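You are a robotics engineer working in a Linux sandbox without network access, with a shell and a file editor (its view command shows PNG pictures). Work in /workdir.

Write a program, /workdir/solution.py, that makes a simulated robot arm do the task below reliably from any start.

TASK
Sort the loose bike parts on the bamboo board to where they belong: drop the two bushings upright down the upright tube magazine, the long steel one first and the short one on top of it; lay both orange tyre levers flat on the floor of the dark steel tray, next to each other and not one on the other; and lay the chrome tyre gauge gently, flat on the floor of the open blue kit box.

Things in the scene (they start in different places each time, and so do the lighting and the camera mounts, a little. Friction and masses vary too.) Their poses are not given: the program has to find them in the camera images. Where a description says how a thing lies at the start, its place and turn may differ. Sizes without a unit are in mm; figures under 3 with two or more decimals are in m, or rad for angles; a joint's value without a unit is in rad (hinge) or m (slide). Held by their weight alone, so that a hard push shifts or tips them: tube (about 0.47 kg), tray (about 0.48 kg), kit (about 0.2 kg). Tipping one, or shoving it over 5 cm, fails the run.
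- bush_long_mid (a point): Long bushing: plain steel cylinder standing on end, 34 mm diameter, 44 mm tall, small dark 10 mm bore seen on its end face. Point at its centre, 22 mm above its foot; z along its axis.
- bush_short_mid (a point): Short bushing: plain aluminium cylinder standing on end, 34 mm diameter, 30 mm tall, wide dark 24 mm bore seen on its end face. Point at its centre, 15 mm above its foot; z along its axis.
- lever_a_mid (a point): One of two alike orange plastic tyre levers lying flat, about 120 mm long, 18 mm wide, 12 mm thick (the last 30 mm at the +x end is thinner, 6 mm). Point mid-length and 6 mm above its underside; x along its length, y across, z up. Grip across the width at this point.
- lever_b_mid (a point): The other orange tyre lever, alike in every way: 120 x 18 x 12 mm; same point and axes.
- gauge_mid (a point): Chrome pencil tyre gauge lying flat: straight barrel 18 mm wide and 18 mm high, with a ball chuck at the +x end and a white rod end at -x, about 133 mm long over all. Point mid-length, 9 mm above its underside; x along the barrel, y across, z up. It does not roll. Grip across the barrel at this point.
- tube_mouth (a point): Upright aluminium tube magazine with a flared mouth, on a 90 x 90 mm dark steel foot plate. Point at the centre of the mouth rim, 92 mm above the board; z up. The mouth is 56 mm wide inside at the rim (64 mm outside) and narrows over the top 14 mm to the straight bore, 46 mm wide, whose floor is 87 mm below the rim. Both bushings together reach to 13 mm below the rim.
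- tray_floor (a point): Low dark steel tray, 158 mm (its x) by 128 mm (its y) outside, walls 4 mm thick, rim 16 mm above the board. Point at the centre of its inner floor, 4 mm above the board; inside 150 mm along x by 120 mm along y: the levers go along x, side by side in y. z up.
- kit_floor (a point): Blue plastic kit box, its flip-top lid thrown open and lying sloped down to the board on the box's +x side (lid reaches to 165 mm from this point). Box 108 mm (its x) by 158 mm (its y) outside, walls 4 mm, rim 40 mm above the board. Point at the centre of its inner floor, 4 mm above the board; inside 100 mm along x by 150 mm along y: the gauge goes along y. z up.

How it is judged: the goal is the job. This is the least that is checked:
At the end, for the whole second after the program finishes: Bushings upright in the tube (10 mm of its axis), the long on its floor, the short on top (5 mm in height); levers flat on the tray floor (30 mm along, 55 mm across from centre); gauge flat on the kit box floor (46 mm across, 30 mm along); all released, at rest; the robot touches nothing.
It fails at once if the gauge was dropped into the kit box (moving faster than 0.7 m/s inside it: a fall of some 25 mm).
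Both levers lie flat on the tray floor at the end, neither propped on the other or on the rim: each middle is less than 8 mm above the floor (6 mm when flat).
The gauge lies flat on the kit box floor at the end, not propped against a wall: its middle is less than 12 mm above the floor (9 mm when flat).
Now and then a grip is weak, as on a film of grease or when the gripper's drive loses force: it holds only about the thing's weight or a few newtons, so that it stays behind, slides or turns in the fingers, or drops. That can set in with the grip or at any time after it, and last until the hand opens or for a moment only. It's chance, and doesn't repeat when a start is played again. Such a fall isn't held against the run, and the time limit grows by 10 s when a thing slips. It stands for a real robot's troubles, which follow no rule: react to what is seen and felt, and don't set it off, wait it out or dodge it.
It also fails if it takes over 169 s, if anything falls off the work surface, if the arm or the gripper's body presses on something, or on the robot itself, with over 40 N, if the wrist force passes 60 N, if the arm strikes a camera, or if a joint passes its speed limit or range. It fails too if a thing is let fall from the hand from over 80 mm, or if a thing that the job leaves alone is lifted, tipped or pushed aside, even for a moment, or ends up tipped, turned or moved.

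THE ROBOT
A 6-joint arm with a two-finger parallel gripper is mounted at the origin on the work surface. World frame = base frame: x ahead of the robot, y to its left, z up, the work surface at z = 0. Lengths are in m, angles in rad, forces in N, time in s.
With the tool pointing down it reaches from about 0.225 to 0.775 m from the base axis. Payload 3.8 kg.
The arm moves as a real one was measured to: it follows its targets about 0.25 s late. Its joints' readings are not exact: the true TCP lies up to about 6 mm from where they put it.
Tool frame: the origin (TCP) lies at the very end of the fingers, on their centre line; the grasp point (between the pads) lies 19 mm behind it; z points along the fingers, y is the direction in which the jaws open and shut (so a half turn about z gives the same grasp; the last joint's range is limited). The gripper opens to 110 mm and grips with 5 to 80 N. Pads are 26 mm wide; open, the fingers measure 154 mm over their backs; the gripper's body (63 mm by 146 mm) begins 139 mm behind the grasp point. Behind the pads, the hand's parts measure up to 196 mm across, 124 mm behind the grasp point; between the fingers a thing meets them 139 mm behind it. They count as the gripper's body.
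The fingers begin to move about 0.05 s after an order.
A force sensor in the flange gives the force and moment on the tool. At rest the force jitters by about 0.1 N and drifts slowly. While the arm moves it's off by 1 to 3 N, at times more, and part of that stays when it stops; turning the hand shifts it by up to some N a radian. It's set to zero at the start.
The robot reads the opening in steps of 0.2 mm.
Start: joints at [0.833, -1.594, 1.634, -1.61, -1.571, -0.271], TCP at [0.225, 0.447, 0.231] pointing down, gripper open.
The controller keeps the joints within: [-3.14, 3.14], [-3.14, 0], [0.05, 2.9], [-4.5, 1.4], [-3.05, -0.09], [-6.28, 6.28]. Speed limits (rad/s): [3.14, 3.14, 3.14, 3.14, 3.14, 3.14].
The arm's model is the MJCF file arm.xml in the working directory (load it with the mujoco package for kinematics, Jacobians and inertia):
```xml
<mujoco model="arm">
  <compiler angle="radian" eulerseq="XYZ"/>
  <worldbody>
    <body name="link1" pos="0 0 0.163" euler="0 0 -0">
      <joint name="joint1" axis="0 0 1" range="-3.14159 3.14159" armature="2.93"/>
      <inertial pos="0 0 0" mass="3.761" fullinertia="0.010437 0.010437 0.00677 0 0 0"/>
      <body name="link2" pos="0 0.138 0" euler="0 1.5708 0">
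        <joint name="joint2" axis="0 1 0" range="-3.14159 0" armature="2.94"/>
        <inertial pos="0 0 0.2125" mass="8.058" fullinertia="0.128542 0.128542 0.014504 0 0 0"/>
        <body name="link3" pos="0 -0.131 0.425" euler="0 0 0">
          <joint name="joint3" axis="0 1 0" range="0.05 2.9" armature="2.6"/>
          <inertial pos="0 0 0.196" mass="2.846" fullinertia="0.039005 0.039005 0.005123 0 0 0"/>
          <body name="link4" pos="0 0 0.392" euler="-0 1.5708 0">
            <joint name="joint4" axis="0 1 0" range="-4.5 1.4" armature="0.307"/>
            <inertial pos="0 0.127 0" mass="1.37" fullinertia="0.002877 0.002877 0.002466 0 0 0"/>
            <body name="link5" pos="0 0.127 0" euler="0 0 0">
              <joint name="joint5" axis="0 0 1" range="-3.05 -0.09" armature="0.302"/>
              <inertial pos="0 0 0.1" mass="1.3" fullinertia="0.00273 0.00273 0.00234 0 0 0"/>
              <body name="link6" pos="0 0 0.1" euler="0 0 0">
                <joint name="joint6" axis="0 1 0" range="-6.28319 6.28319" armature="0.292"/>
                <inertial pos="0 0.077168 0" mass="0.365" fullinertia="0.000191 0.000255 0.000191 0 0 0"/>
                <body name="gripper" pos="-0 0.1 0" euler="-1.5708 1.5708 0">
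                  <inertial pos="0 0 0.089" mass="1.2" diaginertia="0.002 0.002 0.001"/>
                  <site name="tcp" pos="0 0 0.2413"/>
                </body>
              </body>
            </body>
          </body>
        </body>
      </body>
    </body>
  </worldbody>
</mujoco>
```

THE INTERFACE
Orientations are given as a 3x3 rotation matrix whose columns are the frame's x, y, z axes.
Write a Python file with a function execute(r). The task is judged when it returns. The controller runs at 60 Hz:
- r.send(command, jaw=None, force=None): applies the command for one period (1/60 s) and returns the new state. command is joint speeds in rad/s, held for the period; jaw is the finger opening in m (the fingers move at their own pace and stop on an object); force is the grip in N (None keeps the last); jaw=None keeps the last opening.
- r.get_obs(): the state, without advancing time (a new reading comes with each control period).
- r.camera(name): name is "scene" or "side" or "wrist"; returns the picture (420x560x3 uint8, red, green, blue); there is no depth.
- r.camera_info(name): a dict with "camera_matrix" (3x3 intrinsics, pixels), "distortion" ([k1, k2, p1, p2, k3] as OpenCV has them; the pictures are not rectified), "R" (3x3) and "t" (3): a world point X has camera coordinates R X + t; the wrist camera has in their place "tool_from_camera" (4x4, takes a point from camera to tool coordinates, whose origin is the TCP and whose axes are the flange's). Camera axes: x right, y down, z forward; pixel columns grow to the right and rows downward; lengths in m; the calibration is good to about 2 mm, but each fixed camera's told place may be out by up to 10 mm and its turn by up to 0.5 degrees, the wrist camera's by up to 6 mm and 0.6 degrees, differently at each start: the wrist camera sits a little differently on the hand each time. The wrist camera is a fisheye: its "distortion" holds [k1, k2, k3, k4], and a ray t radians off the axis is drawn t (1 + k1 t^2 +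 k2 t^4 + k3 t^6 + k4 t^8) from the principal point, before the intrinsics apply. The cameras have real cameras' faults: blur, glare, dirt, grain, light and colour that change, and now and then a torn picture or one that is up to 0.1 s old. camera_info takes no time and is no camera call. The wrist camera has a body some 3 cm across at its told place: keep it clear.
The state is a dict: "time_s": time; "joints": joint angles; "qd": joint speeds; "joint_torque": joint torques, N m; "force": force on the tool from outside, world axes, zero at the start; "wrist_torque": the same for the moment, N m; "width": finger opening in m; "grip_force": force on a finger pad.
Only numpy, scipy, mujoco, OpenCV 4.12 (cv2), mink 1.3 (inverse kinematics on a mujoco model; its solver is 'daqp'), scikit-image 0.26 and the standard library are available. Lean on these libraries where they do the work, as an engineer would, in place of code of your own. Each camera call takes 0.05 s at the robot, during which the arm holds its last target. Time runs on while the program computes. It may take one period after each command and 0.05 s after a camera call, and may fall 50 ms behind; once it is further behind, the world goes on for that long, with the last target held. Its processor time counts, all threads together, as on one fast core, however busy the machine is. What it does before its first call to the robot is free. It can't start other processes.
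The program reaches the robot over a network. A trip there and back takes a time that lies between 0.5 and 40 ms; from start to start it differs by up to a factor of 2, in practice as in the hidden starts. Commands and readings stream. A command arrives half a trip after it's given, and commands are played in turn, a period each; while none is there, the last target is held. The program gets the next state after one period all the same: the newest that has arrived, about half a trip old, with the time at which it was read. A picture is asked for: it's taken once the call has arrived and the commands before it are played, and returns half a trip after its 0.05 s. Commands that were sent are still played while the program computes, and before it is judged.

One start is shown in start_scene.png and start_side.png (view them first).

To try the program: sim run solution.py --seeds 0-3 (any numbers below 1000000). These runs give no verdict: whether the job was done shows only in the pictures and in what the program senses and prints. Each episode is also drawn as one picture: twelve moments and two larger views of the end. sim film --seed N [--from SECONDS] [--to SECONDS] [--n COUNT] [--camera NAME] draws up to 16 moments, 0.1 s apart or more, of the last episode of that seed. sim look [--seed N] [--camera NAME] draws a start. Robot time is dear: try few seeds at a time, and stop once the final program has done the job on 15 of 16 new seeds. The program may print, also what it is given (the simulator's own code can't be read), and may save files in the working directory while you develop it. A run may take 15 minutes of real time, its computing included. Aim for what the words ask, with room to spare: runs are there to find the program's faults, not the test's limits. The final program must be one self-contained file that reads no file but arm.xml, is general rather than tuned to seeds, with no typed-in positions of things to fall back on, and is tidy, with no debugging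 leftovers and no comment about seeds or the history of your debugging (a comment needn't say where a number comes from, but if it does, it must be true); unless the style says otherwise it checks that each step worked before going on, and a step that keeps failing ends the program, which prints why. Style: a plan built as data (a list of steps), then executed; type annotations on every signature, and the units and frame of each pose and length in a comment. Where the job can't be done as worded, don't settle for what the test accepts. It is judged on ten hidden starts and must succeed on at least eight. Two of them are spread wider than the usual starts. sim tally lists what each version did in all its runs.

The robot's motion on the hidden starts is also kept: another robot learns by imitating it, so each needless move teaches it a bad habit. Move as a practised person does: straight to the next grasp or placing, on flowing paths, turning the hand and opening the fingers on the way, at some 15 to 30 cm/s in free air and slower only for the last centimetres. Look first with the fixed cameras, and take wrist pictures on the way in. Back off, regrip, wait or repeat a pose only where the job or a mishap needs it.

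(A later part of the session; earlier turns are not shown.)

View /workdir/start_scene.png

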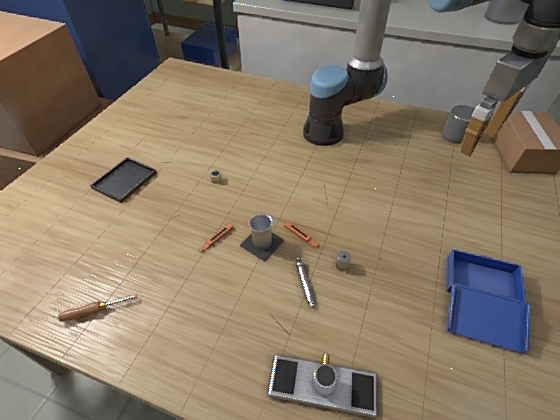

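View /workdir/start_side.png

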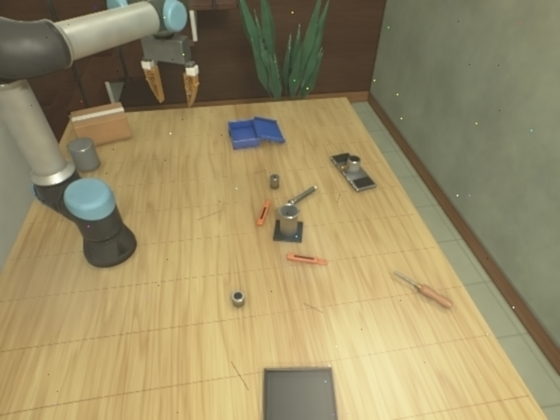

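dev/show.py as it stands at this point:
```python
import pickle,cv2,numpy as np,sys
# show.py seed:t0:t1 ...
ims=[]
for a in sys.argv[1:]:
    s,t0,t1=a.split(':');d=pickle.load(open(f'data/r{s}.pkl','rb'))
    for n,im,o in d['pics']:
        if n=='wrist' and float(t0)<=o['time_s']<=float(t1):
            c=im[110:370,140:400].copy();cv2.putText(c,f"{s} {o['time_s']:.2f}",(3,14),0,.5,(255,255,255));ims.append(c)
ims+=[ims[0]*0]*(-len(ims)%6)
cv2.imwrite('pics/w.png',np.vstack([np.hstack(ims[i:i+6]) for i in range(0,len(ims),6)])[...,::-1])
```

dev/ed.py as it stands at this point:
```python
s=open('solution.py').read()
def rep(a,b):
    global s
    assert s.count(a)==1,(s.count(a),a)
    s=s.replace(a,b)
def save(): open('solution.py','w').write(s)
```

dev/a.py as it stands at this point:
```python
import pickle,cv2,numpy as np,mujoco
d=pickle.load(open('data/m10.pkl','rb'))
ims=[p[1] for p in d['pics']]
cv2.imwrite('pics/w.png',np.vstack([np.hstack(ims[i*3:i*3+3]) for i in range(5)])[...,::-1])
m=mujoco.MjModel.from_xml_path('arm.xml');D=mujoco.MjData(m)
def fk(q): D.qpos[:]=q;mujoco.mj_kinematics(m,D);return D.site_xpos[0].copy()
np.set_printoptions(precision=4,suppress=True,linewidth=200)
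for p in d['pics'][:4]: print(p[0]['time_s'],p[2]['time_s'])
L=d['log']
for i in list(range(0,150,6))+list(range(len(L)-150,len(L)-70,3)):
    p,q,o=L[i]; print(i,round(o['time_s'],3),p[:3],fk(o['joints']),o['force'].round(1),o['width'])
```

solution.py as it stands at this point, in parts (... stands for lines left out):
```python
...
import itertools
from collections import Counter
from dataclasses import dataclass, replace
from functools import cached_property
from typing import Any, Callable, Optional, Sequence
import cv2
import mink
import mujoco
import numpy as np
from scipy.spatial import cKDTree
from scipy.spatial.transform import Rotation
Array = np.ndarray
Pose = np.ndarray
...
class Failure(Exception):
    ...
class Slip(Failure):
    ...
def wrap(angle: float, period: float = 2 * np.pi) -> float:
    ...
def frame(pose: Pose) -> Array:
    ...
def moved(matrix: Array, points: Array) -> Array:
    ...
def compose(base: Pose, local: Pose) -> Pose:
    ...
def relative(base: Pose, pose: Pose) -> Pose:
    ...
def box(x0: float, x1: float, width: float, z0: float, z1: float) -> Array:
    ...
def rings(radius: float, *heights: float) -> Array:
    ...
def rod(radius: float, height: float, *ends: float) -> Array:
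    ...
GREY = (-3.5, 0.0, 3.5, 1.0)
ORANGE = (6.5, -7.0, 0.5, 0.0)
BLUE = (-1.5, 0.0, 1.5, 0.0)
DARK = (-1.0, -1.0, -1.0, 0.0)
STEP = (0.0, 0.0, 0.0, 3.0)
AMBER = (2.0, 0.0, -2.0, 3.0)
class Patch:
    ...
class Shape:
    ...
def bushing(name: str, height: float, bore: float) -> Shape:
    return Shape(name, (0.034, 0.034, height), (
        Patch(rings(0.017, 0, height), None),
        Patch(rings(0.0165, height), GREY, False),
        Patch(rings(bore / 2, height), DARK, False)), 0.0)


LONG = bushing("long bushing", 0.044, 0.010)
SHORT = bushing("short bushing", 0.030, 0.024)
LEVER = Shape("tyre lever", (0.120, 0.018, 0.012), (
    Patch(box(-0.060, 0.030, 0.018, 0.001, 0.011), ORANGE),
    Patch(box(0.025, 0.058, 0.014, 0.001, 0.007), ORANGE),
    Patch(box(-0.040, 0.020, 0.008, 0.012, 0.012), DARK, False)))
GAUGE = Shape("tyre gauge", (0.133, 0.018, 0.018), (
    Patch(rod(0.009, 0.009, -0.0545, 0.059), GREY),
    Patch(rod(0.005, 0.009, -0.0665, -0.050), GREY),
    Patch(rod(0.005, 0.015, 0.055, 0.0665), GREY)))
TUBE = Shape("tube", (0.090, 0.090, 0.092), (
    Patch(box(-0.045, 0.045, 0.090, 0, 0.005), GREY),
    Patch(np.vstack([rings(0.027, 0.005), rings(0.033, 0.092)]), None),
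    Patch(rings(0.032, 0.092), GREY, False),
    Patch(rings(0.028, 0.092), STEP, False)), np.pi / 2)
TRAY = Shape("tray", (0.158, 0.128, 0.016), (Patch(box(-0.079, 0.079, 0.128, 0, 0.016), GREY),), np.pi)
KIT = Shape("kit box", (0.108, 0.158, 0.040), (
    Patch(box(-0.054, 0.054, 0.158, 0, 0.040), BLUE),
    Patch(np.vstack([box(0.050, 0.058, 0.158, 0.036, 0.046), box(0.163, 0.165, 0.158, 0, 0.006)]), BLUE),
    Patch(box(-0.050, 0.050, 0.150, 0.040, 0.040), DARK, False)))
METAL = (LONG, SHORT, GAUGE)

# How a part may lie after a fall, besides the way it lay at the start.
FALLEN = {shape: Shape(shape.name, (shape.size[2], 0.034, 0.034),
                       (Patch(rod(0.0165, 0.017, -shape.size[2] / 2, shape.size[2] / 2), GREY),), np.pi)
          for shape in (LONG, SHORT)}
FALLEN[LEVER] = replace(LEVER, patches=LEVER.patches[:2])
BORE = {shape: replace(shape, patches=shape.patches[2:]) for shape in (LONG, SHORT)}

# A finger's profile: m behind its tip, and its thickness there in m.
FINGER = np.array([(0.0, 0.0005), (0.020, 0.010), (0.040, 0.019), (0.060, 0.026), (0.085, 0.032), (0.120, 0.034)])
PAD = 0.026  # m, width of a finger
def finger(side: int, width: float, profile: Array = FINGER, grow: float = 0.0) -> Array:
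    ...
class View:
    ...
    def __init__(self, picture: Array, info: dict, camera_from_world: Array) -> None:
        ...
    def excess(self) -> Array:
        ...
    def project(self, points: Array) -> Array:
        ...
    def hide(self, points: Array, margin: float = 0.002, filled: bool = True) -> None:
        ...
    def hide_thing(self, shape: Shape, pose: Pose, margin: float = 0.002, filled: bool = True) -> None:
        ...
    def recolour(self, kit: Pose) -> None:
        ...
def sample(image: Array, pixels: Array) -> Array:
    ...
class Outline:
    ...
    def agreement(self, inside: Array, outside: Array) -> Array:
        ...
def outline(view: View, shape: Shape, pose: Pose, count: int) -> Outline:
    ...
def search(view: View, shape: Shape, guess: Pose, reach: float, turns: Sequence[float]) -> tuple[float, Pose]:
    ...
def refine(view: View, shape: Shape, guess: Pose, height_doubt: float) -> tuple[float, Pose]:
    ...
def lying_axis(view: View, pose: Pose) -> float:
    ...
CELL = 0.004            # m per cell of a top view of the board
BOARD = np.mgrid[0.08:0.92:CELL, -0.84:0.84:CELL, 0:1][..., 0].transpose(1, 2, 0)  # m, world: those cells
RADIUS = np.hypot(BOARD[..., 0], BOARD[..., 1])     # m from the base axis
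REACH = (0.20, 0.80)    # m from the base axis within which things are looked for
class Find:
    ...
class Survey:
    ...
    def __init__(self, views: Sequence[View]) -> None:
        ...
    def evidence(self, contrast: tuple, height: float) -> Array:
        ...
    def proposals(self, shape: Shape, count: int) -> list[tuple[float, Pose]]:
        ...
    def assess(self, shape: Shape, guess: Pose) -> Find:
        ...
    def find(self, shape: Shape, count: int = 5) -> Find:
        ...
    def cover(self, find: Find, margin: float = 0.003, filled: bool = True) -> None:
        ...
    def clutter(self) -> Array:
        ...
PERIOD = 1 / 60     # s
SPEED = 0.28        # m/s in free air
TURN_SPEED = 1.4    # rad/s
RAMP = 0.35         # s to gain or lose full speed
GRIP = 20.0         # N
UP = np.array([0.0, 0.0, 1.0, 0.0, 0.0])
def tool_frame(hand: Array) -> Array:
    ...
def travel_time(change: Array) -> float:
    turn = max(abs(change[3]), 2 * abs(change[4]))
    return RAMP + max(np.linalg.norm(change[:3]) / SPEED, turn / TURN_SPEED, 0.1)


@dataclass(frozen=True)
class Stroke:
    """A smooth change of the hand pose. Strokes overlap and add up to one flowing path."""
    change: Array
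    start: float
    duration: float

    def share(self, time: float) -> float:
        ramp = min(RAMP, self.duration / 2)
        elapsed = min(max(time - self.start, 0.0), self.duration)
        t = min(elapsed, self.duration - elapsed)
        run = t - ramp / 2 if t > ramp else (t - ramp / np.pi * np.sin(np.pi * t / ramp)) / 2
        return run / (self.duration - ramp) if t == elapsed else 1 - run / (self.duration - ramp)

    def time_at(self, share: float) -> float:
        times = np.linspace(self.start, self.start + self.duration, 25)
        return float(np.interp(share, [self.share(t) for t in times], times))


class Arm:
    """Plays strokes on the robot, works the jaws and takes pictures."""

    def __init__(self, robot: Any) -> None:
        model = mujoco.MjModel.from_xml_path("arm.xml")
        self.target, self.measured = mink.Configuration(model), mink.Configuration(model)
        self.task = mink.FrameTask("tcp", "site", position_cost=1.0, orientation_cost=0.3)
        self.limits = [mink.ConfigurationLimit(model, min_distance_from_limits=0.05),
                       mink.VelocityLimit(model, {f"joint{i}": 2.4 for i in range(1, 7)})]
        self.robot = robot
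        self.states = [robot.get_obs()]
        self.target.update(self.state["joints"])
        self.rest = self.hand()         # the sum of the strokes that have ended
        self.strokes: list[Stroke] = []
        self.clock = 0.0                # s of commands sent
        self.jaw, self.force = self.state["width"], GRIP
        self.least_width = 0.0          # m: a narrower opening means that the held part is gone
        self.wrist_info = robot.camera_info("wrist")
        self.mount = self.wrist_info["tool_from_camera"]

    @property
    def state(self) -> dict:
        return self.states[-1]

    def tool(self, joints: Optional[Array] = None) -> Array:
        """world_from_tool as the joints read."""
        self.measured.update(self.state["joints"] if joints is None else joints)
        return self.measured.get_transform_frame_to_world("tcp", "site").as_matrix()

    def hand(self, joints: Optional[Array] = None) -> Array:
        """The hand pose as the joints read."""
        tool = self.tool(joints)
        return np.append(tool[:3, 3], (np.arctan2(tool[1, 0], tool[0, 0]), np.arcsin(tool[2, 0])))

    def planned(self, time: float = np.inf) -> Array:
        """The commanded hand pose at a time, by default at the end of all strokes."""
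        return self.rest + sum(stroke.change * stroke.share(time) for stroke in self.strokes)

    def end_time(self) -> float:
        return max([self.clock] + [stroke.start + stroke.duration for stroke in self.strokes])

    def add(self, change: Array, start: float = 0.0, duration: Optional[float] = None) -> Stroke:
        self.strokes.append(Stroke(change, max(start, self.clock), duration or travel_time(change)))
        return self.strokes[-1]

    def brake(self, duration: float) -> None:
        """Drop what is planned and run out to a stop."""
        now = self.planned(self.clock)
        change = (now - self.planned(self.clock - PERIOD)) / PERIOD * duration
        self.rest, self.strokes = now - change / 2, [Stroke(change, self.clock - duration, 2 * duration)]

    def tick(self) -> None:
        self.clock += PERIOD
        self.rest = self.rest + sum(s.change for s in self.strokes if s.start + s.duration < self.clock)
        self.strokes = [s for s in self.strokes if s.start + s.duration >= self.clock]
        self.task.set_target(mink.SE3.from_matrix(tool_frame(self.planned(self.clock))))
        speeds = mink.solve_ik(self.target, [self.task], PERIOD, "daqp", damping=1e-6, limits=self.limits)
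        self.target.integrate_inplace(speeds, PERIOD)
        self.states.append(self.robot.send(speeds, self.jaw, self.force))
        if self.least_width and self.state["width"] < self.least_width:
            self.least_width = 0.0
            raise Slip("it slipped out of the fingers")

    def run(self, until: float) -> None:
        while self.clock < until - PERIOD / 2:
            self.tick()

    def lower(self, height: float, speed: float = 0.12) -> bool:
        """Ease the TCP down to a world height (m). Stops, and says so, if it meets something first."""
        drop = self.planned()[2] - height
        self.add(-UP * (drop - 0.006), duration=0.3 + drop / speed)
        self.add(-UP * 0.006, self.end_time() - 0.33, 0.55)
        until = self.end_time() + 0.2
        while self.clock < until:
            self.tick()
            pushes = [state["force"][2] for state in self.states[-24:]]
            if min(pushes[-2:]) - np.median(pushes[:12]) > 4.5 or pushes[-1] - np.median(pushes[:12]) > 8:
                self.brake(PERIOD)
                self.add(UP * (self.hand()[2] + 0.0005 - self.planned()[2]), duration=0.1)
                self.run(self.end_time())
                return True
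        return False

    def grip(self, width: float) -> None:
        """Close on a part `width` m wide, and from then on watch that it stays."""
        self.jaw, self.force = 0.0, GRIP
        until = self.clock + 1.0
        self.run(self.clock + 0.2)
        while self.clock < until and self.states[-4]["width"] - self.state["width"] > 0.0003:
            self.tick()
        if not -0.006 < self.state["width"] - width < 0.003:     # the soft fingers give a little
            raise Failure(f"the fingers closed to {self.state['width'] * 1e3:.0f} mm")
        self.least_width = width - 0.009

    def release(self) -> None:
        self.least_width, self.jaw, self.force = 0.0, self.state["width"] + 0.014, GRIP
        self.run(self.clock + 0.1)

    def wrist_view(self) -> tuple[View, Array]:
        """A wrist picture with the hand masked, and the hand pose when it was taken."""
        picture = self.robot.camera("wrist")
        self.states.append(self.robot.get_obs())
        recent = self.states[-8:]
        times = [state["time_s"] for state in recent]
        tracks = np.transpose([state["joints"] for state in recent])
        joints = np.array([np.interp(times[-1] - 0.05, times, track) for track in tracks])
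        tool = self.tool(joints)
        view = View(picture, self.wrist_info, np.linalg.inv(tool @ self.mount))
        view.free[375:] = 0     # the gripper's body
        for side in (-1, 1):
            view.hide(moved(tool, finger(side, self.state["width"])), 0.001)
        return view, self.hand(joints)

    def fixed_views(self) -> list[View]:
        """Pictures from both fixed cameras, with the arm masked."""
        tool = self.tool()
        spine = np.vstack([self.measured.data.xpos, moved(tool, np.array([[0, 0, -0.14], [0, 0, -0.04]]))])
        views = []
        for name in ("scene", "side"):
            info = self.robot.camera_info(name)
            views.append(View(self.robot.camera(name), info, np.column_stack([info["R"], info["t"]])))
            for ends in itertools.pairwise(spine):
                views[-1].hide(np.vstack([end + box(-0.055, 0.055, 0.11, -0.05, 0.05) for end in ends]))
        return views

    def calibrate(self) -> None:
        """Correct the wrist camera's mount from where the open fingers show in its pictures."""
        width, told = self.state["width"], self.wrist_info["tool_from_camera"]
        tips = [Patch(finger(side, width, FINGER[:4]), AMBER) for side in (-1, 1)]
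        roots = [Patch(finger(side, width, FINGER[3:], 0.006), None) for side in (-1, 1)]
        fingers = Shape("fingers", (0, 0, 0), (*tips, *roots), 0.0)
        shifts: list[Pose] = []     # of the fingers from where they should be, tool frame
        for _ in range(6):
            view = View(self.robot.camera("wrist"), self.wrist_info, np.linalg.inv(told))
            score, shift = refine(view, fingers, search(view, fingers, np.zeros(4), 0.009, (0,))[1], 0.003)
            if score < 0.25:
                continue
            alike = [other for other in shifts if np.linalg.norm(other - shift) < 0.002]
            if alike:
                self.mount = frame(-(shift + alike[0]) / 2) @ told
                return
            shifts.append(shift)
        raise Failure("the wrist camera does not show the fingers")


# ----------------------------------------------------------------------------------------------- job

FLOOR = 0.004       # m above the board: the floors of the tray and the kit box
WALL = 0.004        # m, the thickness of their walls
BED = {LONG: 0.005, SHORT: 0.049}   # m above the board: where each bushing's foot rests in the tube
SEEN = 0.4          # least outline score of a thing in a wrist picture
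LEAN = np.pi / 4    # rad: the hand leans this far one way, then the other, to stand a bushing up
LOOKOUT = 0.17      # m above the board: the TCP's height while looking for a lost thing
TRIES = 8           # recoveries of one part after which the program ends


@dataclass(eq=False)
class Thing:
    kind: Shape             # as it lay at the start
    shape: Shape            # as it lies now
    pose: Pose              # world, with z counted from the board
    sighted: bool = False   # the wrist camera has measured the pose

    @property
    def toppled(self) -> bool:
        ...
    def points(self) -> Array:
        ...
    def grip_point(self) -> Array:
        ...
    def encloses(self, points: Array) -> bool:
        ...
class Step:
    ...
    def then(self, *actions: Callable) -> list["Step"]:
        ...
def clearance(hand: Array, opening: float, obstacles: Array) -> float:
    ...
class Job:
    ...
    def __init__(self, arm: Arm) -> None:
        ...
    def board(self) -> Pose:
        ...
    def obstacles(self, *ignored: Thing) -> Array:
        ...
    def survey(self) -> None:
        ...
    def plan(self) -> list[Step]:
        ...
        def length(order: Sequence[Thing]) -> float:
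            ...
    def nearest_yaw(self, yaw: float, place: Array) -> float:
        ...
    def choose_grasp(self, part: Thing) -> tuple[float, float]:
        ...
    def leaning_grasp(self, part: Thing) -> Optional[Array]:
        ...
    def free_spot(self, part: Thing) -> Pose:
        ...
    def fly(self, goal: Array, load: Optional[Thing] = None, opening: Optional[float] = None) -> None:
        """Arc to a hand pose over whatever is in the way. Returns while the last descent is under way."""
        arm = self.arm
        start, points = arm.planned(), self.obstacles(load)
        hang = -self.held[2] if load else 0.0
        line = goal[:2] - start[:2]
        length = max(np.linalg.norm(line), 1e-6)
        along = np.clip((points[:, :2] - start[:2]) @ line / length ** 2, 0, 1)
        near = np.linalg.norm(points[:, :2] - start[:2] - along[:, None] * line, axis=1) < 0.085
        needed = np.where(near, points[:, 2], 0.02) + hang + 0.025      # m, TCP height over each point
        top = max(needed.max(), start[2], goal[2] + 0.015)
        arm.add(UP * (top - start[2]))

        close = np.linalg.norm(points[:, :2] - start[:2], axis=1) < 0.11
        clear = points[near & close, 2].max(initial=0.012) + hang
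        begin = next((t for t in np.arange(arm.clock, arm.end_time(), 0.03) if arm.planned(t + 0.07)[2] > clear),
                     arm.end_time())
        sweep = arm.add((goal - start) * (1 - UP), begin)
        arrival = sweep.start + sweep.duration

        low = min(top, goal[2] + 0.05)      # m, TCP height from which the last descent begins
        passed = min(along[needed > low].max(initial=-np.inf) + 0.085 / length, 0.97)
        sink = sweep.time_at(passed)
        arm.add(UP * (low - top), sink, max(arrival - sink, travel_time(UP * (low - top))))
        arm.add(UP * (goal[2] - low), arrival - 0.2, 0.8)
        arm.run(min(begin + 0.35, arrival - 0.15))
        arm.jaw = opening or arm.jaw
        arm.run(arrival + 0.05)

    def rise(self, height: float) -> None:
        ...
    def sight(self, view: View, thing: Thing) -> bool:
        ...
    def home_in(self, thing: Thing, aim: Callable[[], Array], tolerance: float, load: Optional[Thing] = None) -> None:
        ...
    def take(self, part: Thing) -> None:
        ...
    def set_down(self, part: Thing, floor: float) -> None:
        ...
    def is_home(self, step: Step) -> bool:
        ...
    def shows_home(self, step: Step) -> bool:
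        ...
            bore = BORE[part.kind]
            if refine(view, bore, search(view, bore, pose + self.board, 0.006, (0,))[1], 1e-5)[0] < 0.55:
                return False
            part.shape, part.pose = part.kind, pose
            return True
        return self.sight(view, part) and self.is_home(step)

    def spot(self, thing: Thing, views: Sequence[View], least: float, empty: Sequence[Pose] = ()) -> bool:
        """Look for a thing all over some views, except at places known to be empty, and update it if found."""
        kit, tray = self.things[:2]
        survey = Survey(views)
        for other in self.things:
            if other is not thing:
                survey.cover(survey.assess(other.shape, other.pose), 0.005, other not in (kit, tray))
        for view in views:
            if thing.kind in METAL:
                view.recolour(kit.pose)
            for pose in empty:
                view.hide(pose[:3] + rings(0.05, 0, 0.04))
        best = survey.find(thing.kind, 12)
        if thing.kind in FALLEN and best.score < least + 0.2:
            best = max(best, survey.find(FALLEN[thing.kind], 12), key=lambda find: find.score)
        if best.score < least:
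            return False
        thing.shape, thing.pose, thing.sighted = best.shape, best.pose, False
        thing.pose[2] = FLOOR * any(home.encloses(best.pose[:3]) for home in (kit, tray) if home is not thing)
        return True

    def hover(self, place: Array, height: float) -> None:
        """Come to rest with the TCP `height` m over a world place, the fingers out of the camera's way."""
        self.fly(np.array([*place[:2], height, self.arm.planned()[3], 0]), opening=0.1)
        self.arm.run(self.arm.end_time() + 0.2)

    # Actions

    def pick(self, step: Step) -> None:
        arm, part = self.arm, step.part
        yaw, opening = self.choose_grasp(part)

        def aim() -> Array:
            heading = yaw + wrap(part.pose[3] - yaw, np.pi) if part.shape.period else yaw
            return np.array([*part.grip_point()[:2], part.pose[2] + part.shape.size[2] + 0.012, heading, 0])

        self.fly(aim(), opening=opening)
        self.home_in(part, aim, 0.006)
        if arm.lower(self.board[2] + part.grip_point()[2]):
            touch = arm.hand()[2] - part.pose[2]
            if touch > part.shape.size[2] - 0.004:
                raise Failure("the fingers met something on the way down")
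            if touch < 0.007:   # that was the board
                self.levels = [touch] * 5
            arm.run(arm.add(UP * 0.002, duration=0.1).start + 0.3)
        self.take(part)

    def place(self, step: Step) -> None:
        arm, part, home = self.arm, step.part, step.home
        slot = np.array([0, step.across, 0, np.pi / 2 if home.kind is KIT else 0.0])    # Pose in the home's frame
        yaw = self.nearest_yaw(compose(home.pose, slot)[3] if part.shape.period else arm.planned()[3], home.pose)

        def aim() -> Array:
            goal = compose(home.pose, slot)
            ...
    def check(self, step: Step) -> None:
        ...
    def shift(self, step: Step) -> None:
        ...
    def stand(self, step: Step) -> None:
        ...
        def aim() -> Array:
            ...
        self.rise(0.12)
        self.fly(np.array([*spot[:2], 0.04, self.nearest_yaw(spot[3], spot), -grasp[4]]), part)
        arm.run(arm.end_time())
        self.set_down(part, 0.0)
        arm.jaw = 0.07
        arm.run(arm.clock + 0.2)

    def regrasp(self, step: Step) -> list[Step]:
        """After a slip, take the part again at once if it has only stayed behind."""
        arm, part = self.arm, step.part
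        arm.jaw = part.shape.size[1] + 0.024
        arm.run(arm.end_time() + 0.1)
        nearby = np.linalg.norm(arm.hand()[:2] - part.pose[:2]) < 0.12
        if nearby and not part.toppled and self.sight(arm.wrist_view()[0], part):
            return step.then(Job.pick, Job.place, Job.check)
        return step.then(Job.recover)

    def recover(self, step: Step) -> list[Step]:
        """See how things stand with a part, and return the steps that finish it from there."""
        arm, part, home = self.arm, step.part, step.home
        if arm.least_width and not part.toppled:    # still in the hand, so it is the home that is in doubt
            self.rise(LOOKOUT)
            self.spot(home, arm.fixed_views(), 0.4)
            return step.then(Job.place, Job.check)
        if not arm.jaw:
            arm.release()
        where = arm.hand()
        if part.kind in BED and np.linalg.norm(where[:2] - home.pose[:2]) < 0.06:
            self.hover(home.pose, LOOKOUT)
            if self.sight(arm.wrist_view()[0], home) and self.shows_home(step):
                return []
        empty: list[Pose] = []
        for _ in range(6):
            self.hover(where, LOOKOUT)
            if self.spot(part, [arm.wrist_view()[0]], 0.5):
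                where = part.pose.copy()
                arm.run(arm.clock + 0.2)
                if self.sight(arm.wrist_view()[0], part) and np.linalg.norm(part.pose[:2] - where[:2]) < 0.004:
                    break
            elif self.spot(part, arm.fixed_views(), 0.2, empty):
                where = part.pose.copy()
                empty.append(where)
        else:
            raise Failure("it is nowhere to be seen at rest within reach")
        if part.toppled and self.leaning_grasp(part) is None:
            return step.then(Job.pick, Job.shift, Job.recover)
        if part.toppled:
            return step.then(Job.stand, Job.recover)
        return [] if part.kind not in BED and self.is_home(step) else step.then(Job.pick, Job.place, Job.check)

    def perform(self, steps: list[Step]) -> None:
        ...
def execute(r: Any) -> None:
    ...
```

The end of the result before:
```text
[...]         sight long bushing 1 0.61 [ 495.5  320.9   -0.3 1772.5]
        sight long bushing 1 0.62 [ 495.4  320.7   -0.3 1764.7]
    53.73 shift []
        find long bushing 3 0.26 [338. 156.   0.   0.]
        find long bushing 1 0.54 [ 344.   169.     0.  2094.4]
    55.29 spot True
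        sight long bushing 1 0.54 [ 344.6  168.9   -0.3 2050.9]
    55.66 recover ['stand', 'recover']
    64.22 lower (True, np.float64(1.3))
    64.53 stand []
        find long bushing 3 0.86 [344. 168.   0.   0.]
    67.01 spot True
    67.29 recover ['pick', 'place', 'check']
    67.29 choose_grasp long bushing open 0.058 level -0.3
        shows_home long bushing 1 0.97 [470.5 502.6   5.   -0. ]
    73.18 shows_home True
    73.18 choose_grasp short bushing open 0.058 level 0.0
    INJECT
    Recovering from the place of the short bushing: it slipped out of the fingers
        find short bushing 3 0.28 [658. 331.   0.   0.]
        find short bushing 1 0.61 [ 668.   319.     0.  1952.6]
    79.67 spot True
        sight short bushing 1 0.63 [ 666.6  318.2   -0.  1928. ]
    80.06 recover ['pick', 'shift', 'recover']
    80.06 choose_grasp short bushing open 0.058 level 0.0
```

```bash
cd /workdir; sed -n '/^    80.06/,$p' data/out_12.txt | grep -v -E "lower \(False|take " | cut -c1-130 | (head -48; echo ...; tail -22); tail -12 data/out_12.txt; python dev/show.py 12:12:15.6 12:37:42 12:47:48 12:55:67.1 12:73:101
```

View /workdir/pics/w.png

```text
    80.06 recover ['pick', 'shift', 'recover']
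    80.06 choose_grasp short bushing open 0.058 level 0.0
        sight short bushing 1 0.56 [663.4 313.7  -0.  416.1]
        sight short bushing 1 0.59 [663.  313.1  -0.  428.7]
    86.21 shift []
        find short bushing 3 0.30 [359. 141.   0.   0.]
        find short bushing 1 0.45 [368.  148.    0.  381.8]
    87.77 spot False
        find short bushing 3 0.48 [555.2 133.1   0.    0. ]
    87.77 spot True
        find short bushing 3 0.36 [770. 153.   0.   0.]
        find short bushing 1 0.46 [ 780.   171.     0.  1047.2]
    90.03 spot False
        find short bushing 3 0.36 [ 426.5 -424.7    0.     0. ]
        find short bushing 1 0.66 [ 416.1 -485.9    0.    44.7]
    90.03 spot True
        find short bushing 3 0.29 [ 518. -447.    0.    0.]
        find short bushing 1 0.57 [ 417. -585.    0.  120.]
    93.94 spot True
        sight short bushing 1 0.45 [ 415.8 -584.8    4.  -825. ]
    94.32 recover ['pick', 'shift', 'recover']
    94.32 choose_grasp short bushing open 0.058 level 0.0
        sight short bushing 1 0.37 [ 429.1 -586.8    4.  1601.9]
        sight short bushing 1 0.43 [ 432.5 -583.4    4.  1680.9]
        sight short bushing 1 0.45 [ 413.7 -581.1    4.  1905.4]
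        sight short bushing 1 0.48 [ 409.8 -582.6    4.  1656. ]
    97.10 lower (True, np.float64(8.0))
    Recovering from the pick of the short bushing: the fingers closed to 0 mm
        find short bushing 3 0.21 [ 431. -485.    0.    0.]
        find short bushing 1 0.59 [ 430. -481.    0.  120.]
    99.43 spot True
        sight short bushing 1 0.41 [ 432.5 -485.2    4.    54.7]
        find short bushing 3 0.35 [ 434. -599.    0.    0.]
        find short bushing 1 0.51 [ 413. -482.    0.    0.]
    101.41 spot True
        sight short bushing 1 0.39 [ 411.3 -483.5    4.    23.5]
        find short bushing 3 0.23 [ 420. -485.    0.    0.]
        find short bushing 1 0.51 [ 430. -482.    0. -120.]
    103.10 spot True
        sight short bushing 1 0.35 [ 410.  -483.1    4.   -16.1]
        find short bushing 3 0.37 [ 436. -596.    0.    0.]
        find short bushing 1 0.50 [ 413. -482.    0.    0.]
    104.82 spot True
        sight short bushing 1 0.39 [ 411.3 -483.6    4.    28.1]Traceback (most recent call last):
      File "/workdir/dev/r_12.py", line 1050, in execute
        finally:_p.dump(dict(log=R.log,pics=R.pics,info=R.info),open(f'data/r{SEED}.pkl','wb'))
                ~~~~~~~^^^^^^^^^^^^^^^^^^^^^^^^^^^^^^^^^^^^^^^^^^^^^^^^^^^^^^^^^^^^^^^^^^^^^^^^
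    OSError: [Errno 27] File too large
...
     find short bushing 1 0.55 [ 430. -482.    0. -120.]
    150.88 spot True
        sight short bushing 1 0.38 [ 433.4 -483.9    4.   -48.1]
        find short bushing 3 0.27 [ 424. -476.    0.    0.]
        find short bushing 1 0.56 [ 430. -482.    0. -120.]
    152.58 spot True
        sight short bushing 1 0.37 [ 411.  -482.6    4.   -71.7]
        find short bushing 3 0.27 [ 424. -476.    0.    0.]
        find short bushing 1 0.56 [ 430. -482.    0. -120.]
    154.30 spot True
        sight short bushing 1 0.37 [ 411.  -482.6    4.   -71.2]
    Recovering from the recover of the short bushing: it is nowhere to be seen at rest within reach
    Stopped: could not recover from the recover of the short bushing: it is nowhere to be seen at rest within reach
seed 12 drawn, picture: /workdir/pics/film_33_12.png
1 run
        find short bushing 3 0.27 [ 424. -476.    0.    0.]
        find short bushing 1 0.56 [ 430. -482.    0. -120.]
    152.58 spot True
        sight short bushing 1 0.37 [ 411.  -482.6    4.   -71.7]
        find short bushing 3 0.27 [ 424. -476.    0.    0.]
        find short bushing 1 0.56 [ 430. -482.    0. -120.]
    154.30 spot True
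        sight short bushing 1 0.37 [ 411.  -482.6    4.   -71.2]
    Recovering from the recover of the short bushing: it is nowhere to be seen at rest within reach
    Stopped: could not recover from the recover of the short bushing: it is nowhere to be seen at rest within reach
seed 12 drawn, picture: /workdir/pics/film_33_12.png
1 run
Traceback (most recent call last):
  File "/workdir/dev/show.py", line 5, in <module>
    s,t0,t1=a.split(':');d=pickle.load(open(f'data/r{s}.pkl','rb'))
                           ~~~~~~~~~~~^^^^^^^^^^^^^^^^^^^^^^^^^^^^^
_pickle.UnpicklingError: pickle data was truncated
```

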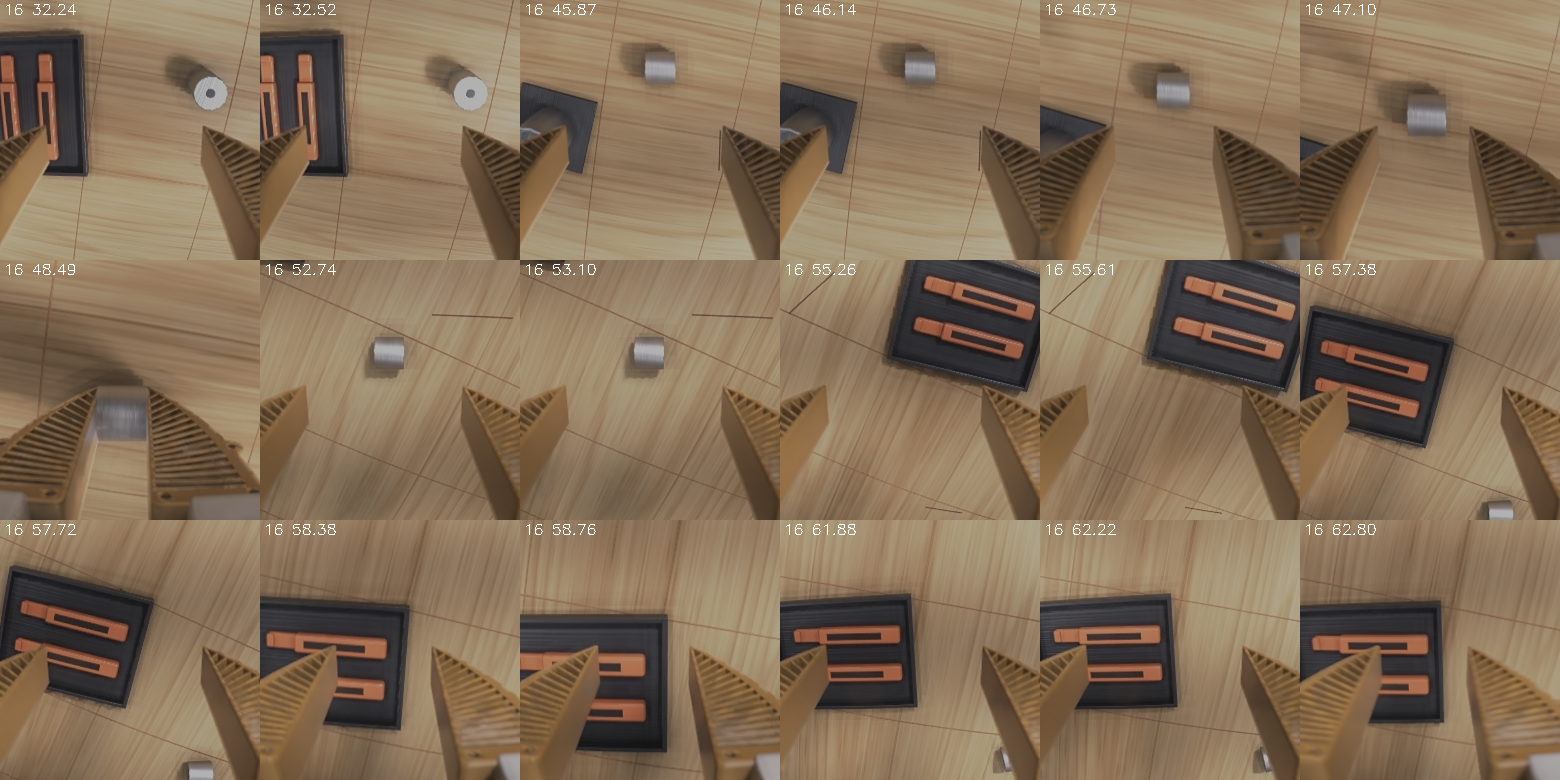

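```bash
cd /workdir; python - <<'E'
import pickle
u=pickle._Unpickler(open('data/r12.pkl','rb'))
try:u.load()
except Exception as e:print(type(e))
M=list(u.memo.values())
pics=[x for x in M if type(x) is tuple and len(x)==3 and type(x[0]) is str and x[0] in('wrist','scene','side')]
log=max([x for x in M if type(x) is list],key=len);e=pickle.load(open('data/s12.pkl','rb'))
print(len(pics),pics[-1][2]['time_s'])
pickle.dump(dict(log=log,pics=pics,info={n:e[n+'_info'] for n in('wrist','scene','side')}),open('data/r912.pkl','wb'))
E
sed -i 's/pics=R.pics,/pics=R.pics[:80],/' dev/rec.py
python dev/show.py 912:12:15.6 912:41:42 912:47:48 912:55:67.1 912:73:101
```

View /workdir/pics/w.png

```text
<class 'EOFError'>
90 106.9083
```

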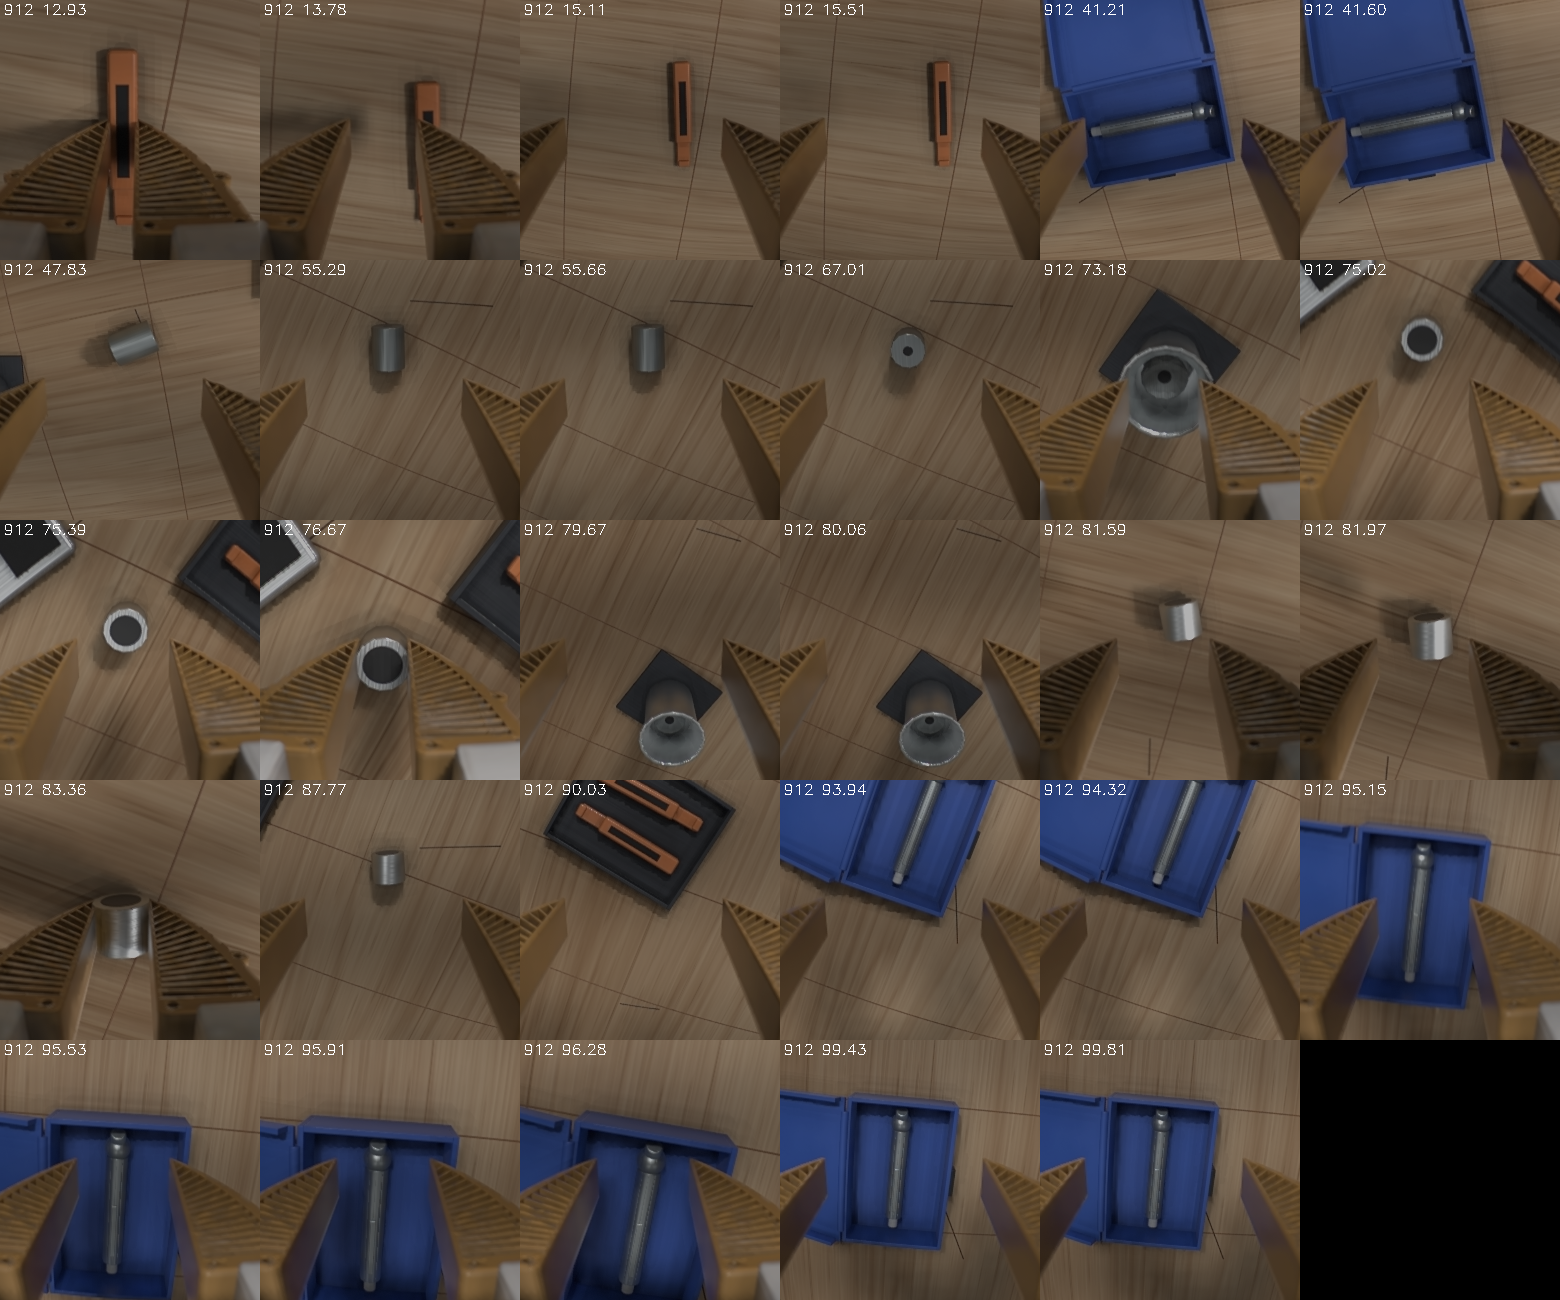

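```bash
cd /workdir; PYTHONPATH=dev python - <<'E'
import ed
from ed import *
s=ed.s
rep(s[s.index("    def regrasp("):s.index("    def recover(")],'''    def regrasp(self, step: Step) -> list[Step]:
        """After a slip, go straight back for a part that has only stayed behind."""
        stayed = np.linalg.norm(self.arm.hand()[:2] - step.part.pose[:2]) < 0.025 and not step.part.toppled
        return step.then(Job.pick, Job.place, Job.check) if stayed else step.then(Job.recover)

''')
rep(s[s.index("    def spot("):s.index("    def hover(")],'''    def spot(self, thing: Thing, views: Sequence[View], least: float, empty: Sequence[Pose] = ()) -> bool:
        """Look for a thing all over some views, except at places known to be empty, and update it if found."""
        kit, tray, *others = self.things
        survey = Survey(views)
        for home in (kit, tray):
            if home is not thing:   # only the wrist camera sees well enough into these
                survey.cover(survey.assess(home.shape, home.pose), 0.005, filled=len(views) > 1)
        for view in views:
            if thing.kind in METAL:
                view.recolour(kit.pose)
        for other in others:
            if other is not thing:
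                survey.cover(survey.assess(other.shape, other.pose), 0.005)
        for view in views:
            for pose in empty:
                view.hide(pose[:3] + rings(0.04, 0, 0.04))
            for point in self.clutter[::3] if thing.handled else ():
                view.hide(np.array([point, point * (1, 1, 0)]), 0.008)
        best = survey.find(thing.kind, 10)
        if thing.handled and thing.kind in FALLEN and best.score < 0.65:
            best = max(best, survey.find(FALLEN[thing.kind], 10), key=lambda find: find.score)
        if best.score < least:
            return False
        thing.shape, thing.pose, thing.sighted = best.shape, best.pose, False
        thing.pose[2] = FLOOR * any(home.encloses(best.pose[:3]) for home in (kit, tray) if home is not thing)
        return True

    def track_down(self, part: Thing, where: Array) -> None:
        """Find a lost part at rest: by wrist from a world place on, led by the fixed cameras if need be."""
        arm = self.arm
        empty: list[Pose] = []
        hideouts = sorted((home.pose for home in self.things[:2]), key=lambda pose: np.linalg.norm(pose[:2] - where[:2]))
        for _ in range(7):
            self.hover(where)
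            if self.spot(part, [arm.wrist_view()[0]], SEEN):
                where = part.pose.copy()
                if part.toppled and np.linalg.norm(arm.hand()[:2] - where[:2]) > 0.04:
                    continue    # its axis only shows well from above
                arm.run(arm.clock + 0.2)
                if self.sight(arm.wrist_view()[0], part) and np.linalg.norm(part.pose[:2] - where[:2]) < 0.005:
                    return
            elif self.spot(part, arm.fixed_views(), 0.3, empty):
                where = part.pose.copy()
                empty.append(where)
            elif hideouts:
                where = hideouts.pop(0)
        raise Failure("it is nowhere to be seen at rest within reach")

''')
rep(s[s.index("        empty: list[Pose] = []\n        for _ in range(6):"):s.index("        if part.toppled and self.leaning")],"        self.track_down(part, where)\n")
rep('''def hover(self, place: Array, height: float) -> None:
        """Come to rest with the TCP `height` m over a world place, the fingers out of the camera's way."""
        self.fly(np.array([*place[:2], height,''','''def hover(self, place: Array) -> None:
        """Come to rest over a world place (m), the fingers out of the camera's way."""
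        self.fly(np.array([*place[:2], LOOKOUT,''')
rep("self.hover(home.pose, LOOKOUT)","self.hover(home.pose)")
rep("has measured the pose\n","has measured the pose\n    handled: bool = False   # the fingers have been at it, so it may have fallen over\n")
rep("        self.home_in(part, aim, 0.006)\n","        self.home_in(part, aim, 0.006)\n        part.handled = True\n")
rep(s[s.index("FALLEN = {shape"):s.index("BORE = {")],'''FALLEN = {LONG: on_its_side(LONG), SHORT: on_its_side(SHORT), LEVER: replace(LEVER, patches=LEVER.patches[:2])}
''')
rep('''

LONG = bushing''','''

def on_its_side(upright: Shape) -> Shape:
    """A toppled bushing, its axis along x. Its flanks mirror the board; only a band along its top looks grey."""
    half = upright.size[2] / 2
    return Shape(upright.name, (2 * half, 0.034, 0.034), (
        Patch(rod(0.0165, 0.017, -half, half), GREY),
        Patch(box(-half, half, 0.022, 0.031, 0.031), GREY, False)), np.pi)


LONG = bushing''')
rep("        top = max(needed.max(), start[2], goal[2] + 0.015)","        top = max(needed.max(), start[2], goal[2] + min(0.015, length / 10))")
save()
E
cat > dev/t3.py <<'E'
import sys,pickle,time;sys.path.insert(0,'.')
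import solution
from solution import *
np.set_printoptions(precision=0,suppress=True)
d=pickle.load(open('data/r912.pkl','rb'));P=d['pics']
class R:
    k=0;o=P[0][2]
    def get_obs(s):return s.o
    def camera_info(s,n):return d['info'][n]
    def camera(s,n):
        assert P[s.k][0]==n;s.o=P[s.k][2];s.k+=1;return P[s.k-1][1]
r=R();a=Arm(r);a.calibrate();j=Job(a);j.survey();print(len(j.clutter))
kit,tray,tube,la,lb,sh,lo,g=j.things
def go(k):r.k=k;r.o=P[k][2];a.states=[r.o]
T=np.array([p[2]['time_s'] for p in P])
for t,th in((41.6,kit),(90.03,tray),(80.06,tube)):
    go(abs(T-t).argmin());print(j.sight(a.wrist_view()[0],th))
g.pose=compose(kit.pose,np.array([0,0,.004,np.pi/2]));la.pose=compose(tray.pose,np.array([0,.022,.004,0]));lb.pose=compose(tray.pose,np.array([0,-.022,.004,0]))
for t,th in((41.6,g),(90.03,la),(90.03,lb)):
    go(abs(T-t).argmin());print(j.sight(a.wrist_view()[0],th))
f=Survey.find
def ff(s,*x):
    q=f(s,*x);print('  ',len(q.shape.patches),round(q.score,2),q.pose*1e3,end='');return q
Survey.find=ff
for k,p in enumerate(P):
    t=T[k]
    if p[0]=='side' or not(33<t<48.3 or 55<t<56 or 66<t<67.1 or 79<t<82 or 87<t<94.4 or 99<t<100):continue
    th=lo if t<70 else sh;th.handled=True
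    if t>70: lo.shape=LONG;lo.pose=np.r_[tube.pose[:2],.005,0]
    go(k);print(round(t,1),p[0],end='');vs=[a.wrist_view()[0]] if p[0]=='wrist' else a.fixed_views()
    t0=time.process_time();ok=j.spot(th,vs,.4);print(ok,round(lying_axis(vs[0],th.pose),2),round(time.process_time()-t0,2))
E
OPENBLAS_NUM_THREADS=1 python dev/t3.py
```

```text
636
True
True
True
True
True
True
33.4 wrist   3 0.26 [659. 129.   0.   0.]   2 0.3 [ 207. -128.    0.  905.]False 1.57 0.1
33.6 scene   3 0.3 [505. 311.   0.   0.]   2 0.56 [ 494.  324.    0. 1429.]True 1.66 0.16
35.3 wrist   3 0.19 [ 225. -193.    0.    0.]   2 0.3 [ 219. -215.    0.  905.]False 1.05 0.11
35.5 scene   3 0.3 [505. 311.   0.   0.]   2 0.54 [ 496.  323.    0. 1777.]True 1.75 0.16
37.2 wrist   3 0.42 [520.  56.   0.   0.]   2 0.31 [ 295. -231.    0.  905.]True 2.62 0.1
37.4 scene   3 0.27 [  89. -795.    0.    0.]   2 0.54 [ 492.  324.    0. 1429.]True 1.75 0.16
41.2 wrist   3 0.24 [ 509. -447.    0.    0.]   2 0.26 [ 281. -105.    0. 1309.]False 0.0 0.11
41.6 wrist   3 0.26 [ 489. -442.    0.    0.]   2 0.27 [ 284. -105.    0. 1189.]False 0.0 0.11
43.0 wrist   3 0.26 [ 258. -204.    0.    0.]   2 0.26 [ 260. -125.    0. 1429.]False 0.0 0.11
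43.1 scene   3 0.26 [  89. -795.    0.    0.]   2 0.54 [ 494.  324.    0. 1429.]True 1.75 0.17
47.8 wrist   3 0.25 [485. 332.   0.   0.]   2 0.67 [ 493.  321.    0. 1833.]True 1.75 0.11
48.2 wrist   3 0.26 [485. 332.   0.   0.]   2 0.67 [ 493.  321.    0. 1833.]True 1.75 0.11
55.3 wrist   3 0.29 [639. 131.   0.   0.]   2 0.57 [ 344.  169.    0. 2094.]True 2.01 0.11
55.7 wrist   3 0.29 [639. 131.   0.   0.]   2 0.57 [ 344.  169.    0. 2094.]True 2.01 0.11
67.0 wrist   3 0.86 [344. 168.   0.   0.]True 1.13 0.05
79.7 wrist   3 0.28 [658. 331.   0.   0.]   2 0.53 [ 668.  319.    0. 1953.]True 0.35 0.11
80.1 wrist   3 0.28 [658. 331.   0.   0.]   2 0.54 [ 668.  319.    0. 1953.]True 0.35 0.11
81.6 wrist   3 0.37 [676. 163.   0.   0.]   2 0.52 [ 665.  312.    0. 1953.]True 0.35 0.11
82.0 wrist   3 0.25 [661. 321.   0.   0.]   2 0.55 [ 661.  312.    0. 1953.]True 0.35 0.11
87.8 wrist   3 0.3 [359. 141.   0.   0.]   2 0.41 [368. 148.   0. 382.]True 1.92 0.11
88.0 scene   3 0.31 [368. 139.   0.   0.]   2 0.53 [ 369.  148.    0. 1833.]True 1.83 0.17
90.0 wrist   3 0.21 [652. 139.   0.   0.]   2 0.34 [  89.  224.    0. 1691.]False 2.88 0.11
90.2 scene   3 0.4 [365. 129.   0.   0.]   2 0.37 [ 525.  544.    0. -120.]False 1.83 0.17
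93.9 wrist   3 0.26 [ 516. -447.    0.    0.]   2 0.27 [ 715. -101.    0.    0.]False 0.0 0.12
94.3 wrist   3 0.28 [ 519. -447.    0.    0.]   2 0.27 [ 715. -101.    0.    0.]False 0.0 0.12
99.4 wrist   3 0.18 [ 364. -524.    0.    0.]   2 0.15 [  71. -419.    0. 1451.]False 0.0 0.11
99.8 wrist   3 0.18 [ 364. -523.    0.    0.]   2 0.15 [  71. -419.    0. 1451.]False 0.0 0.11
```

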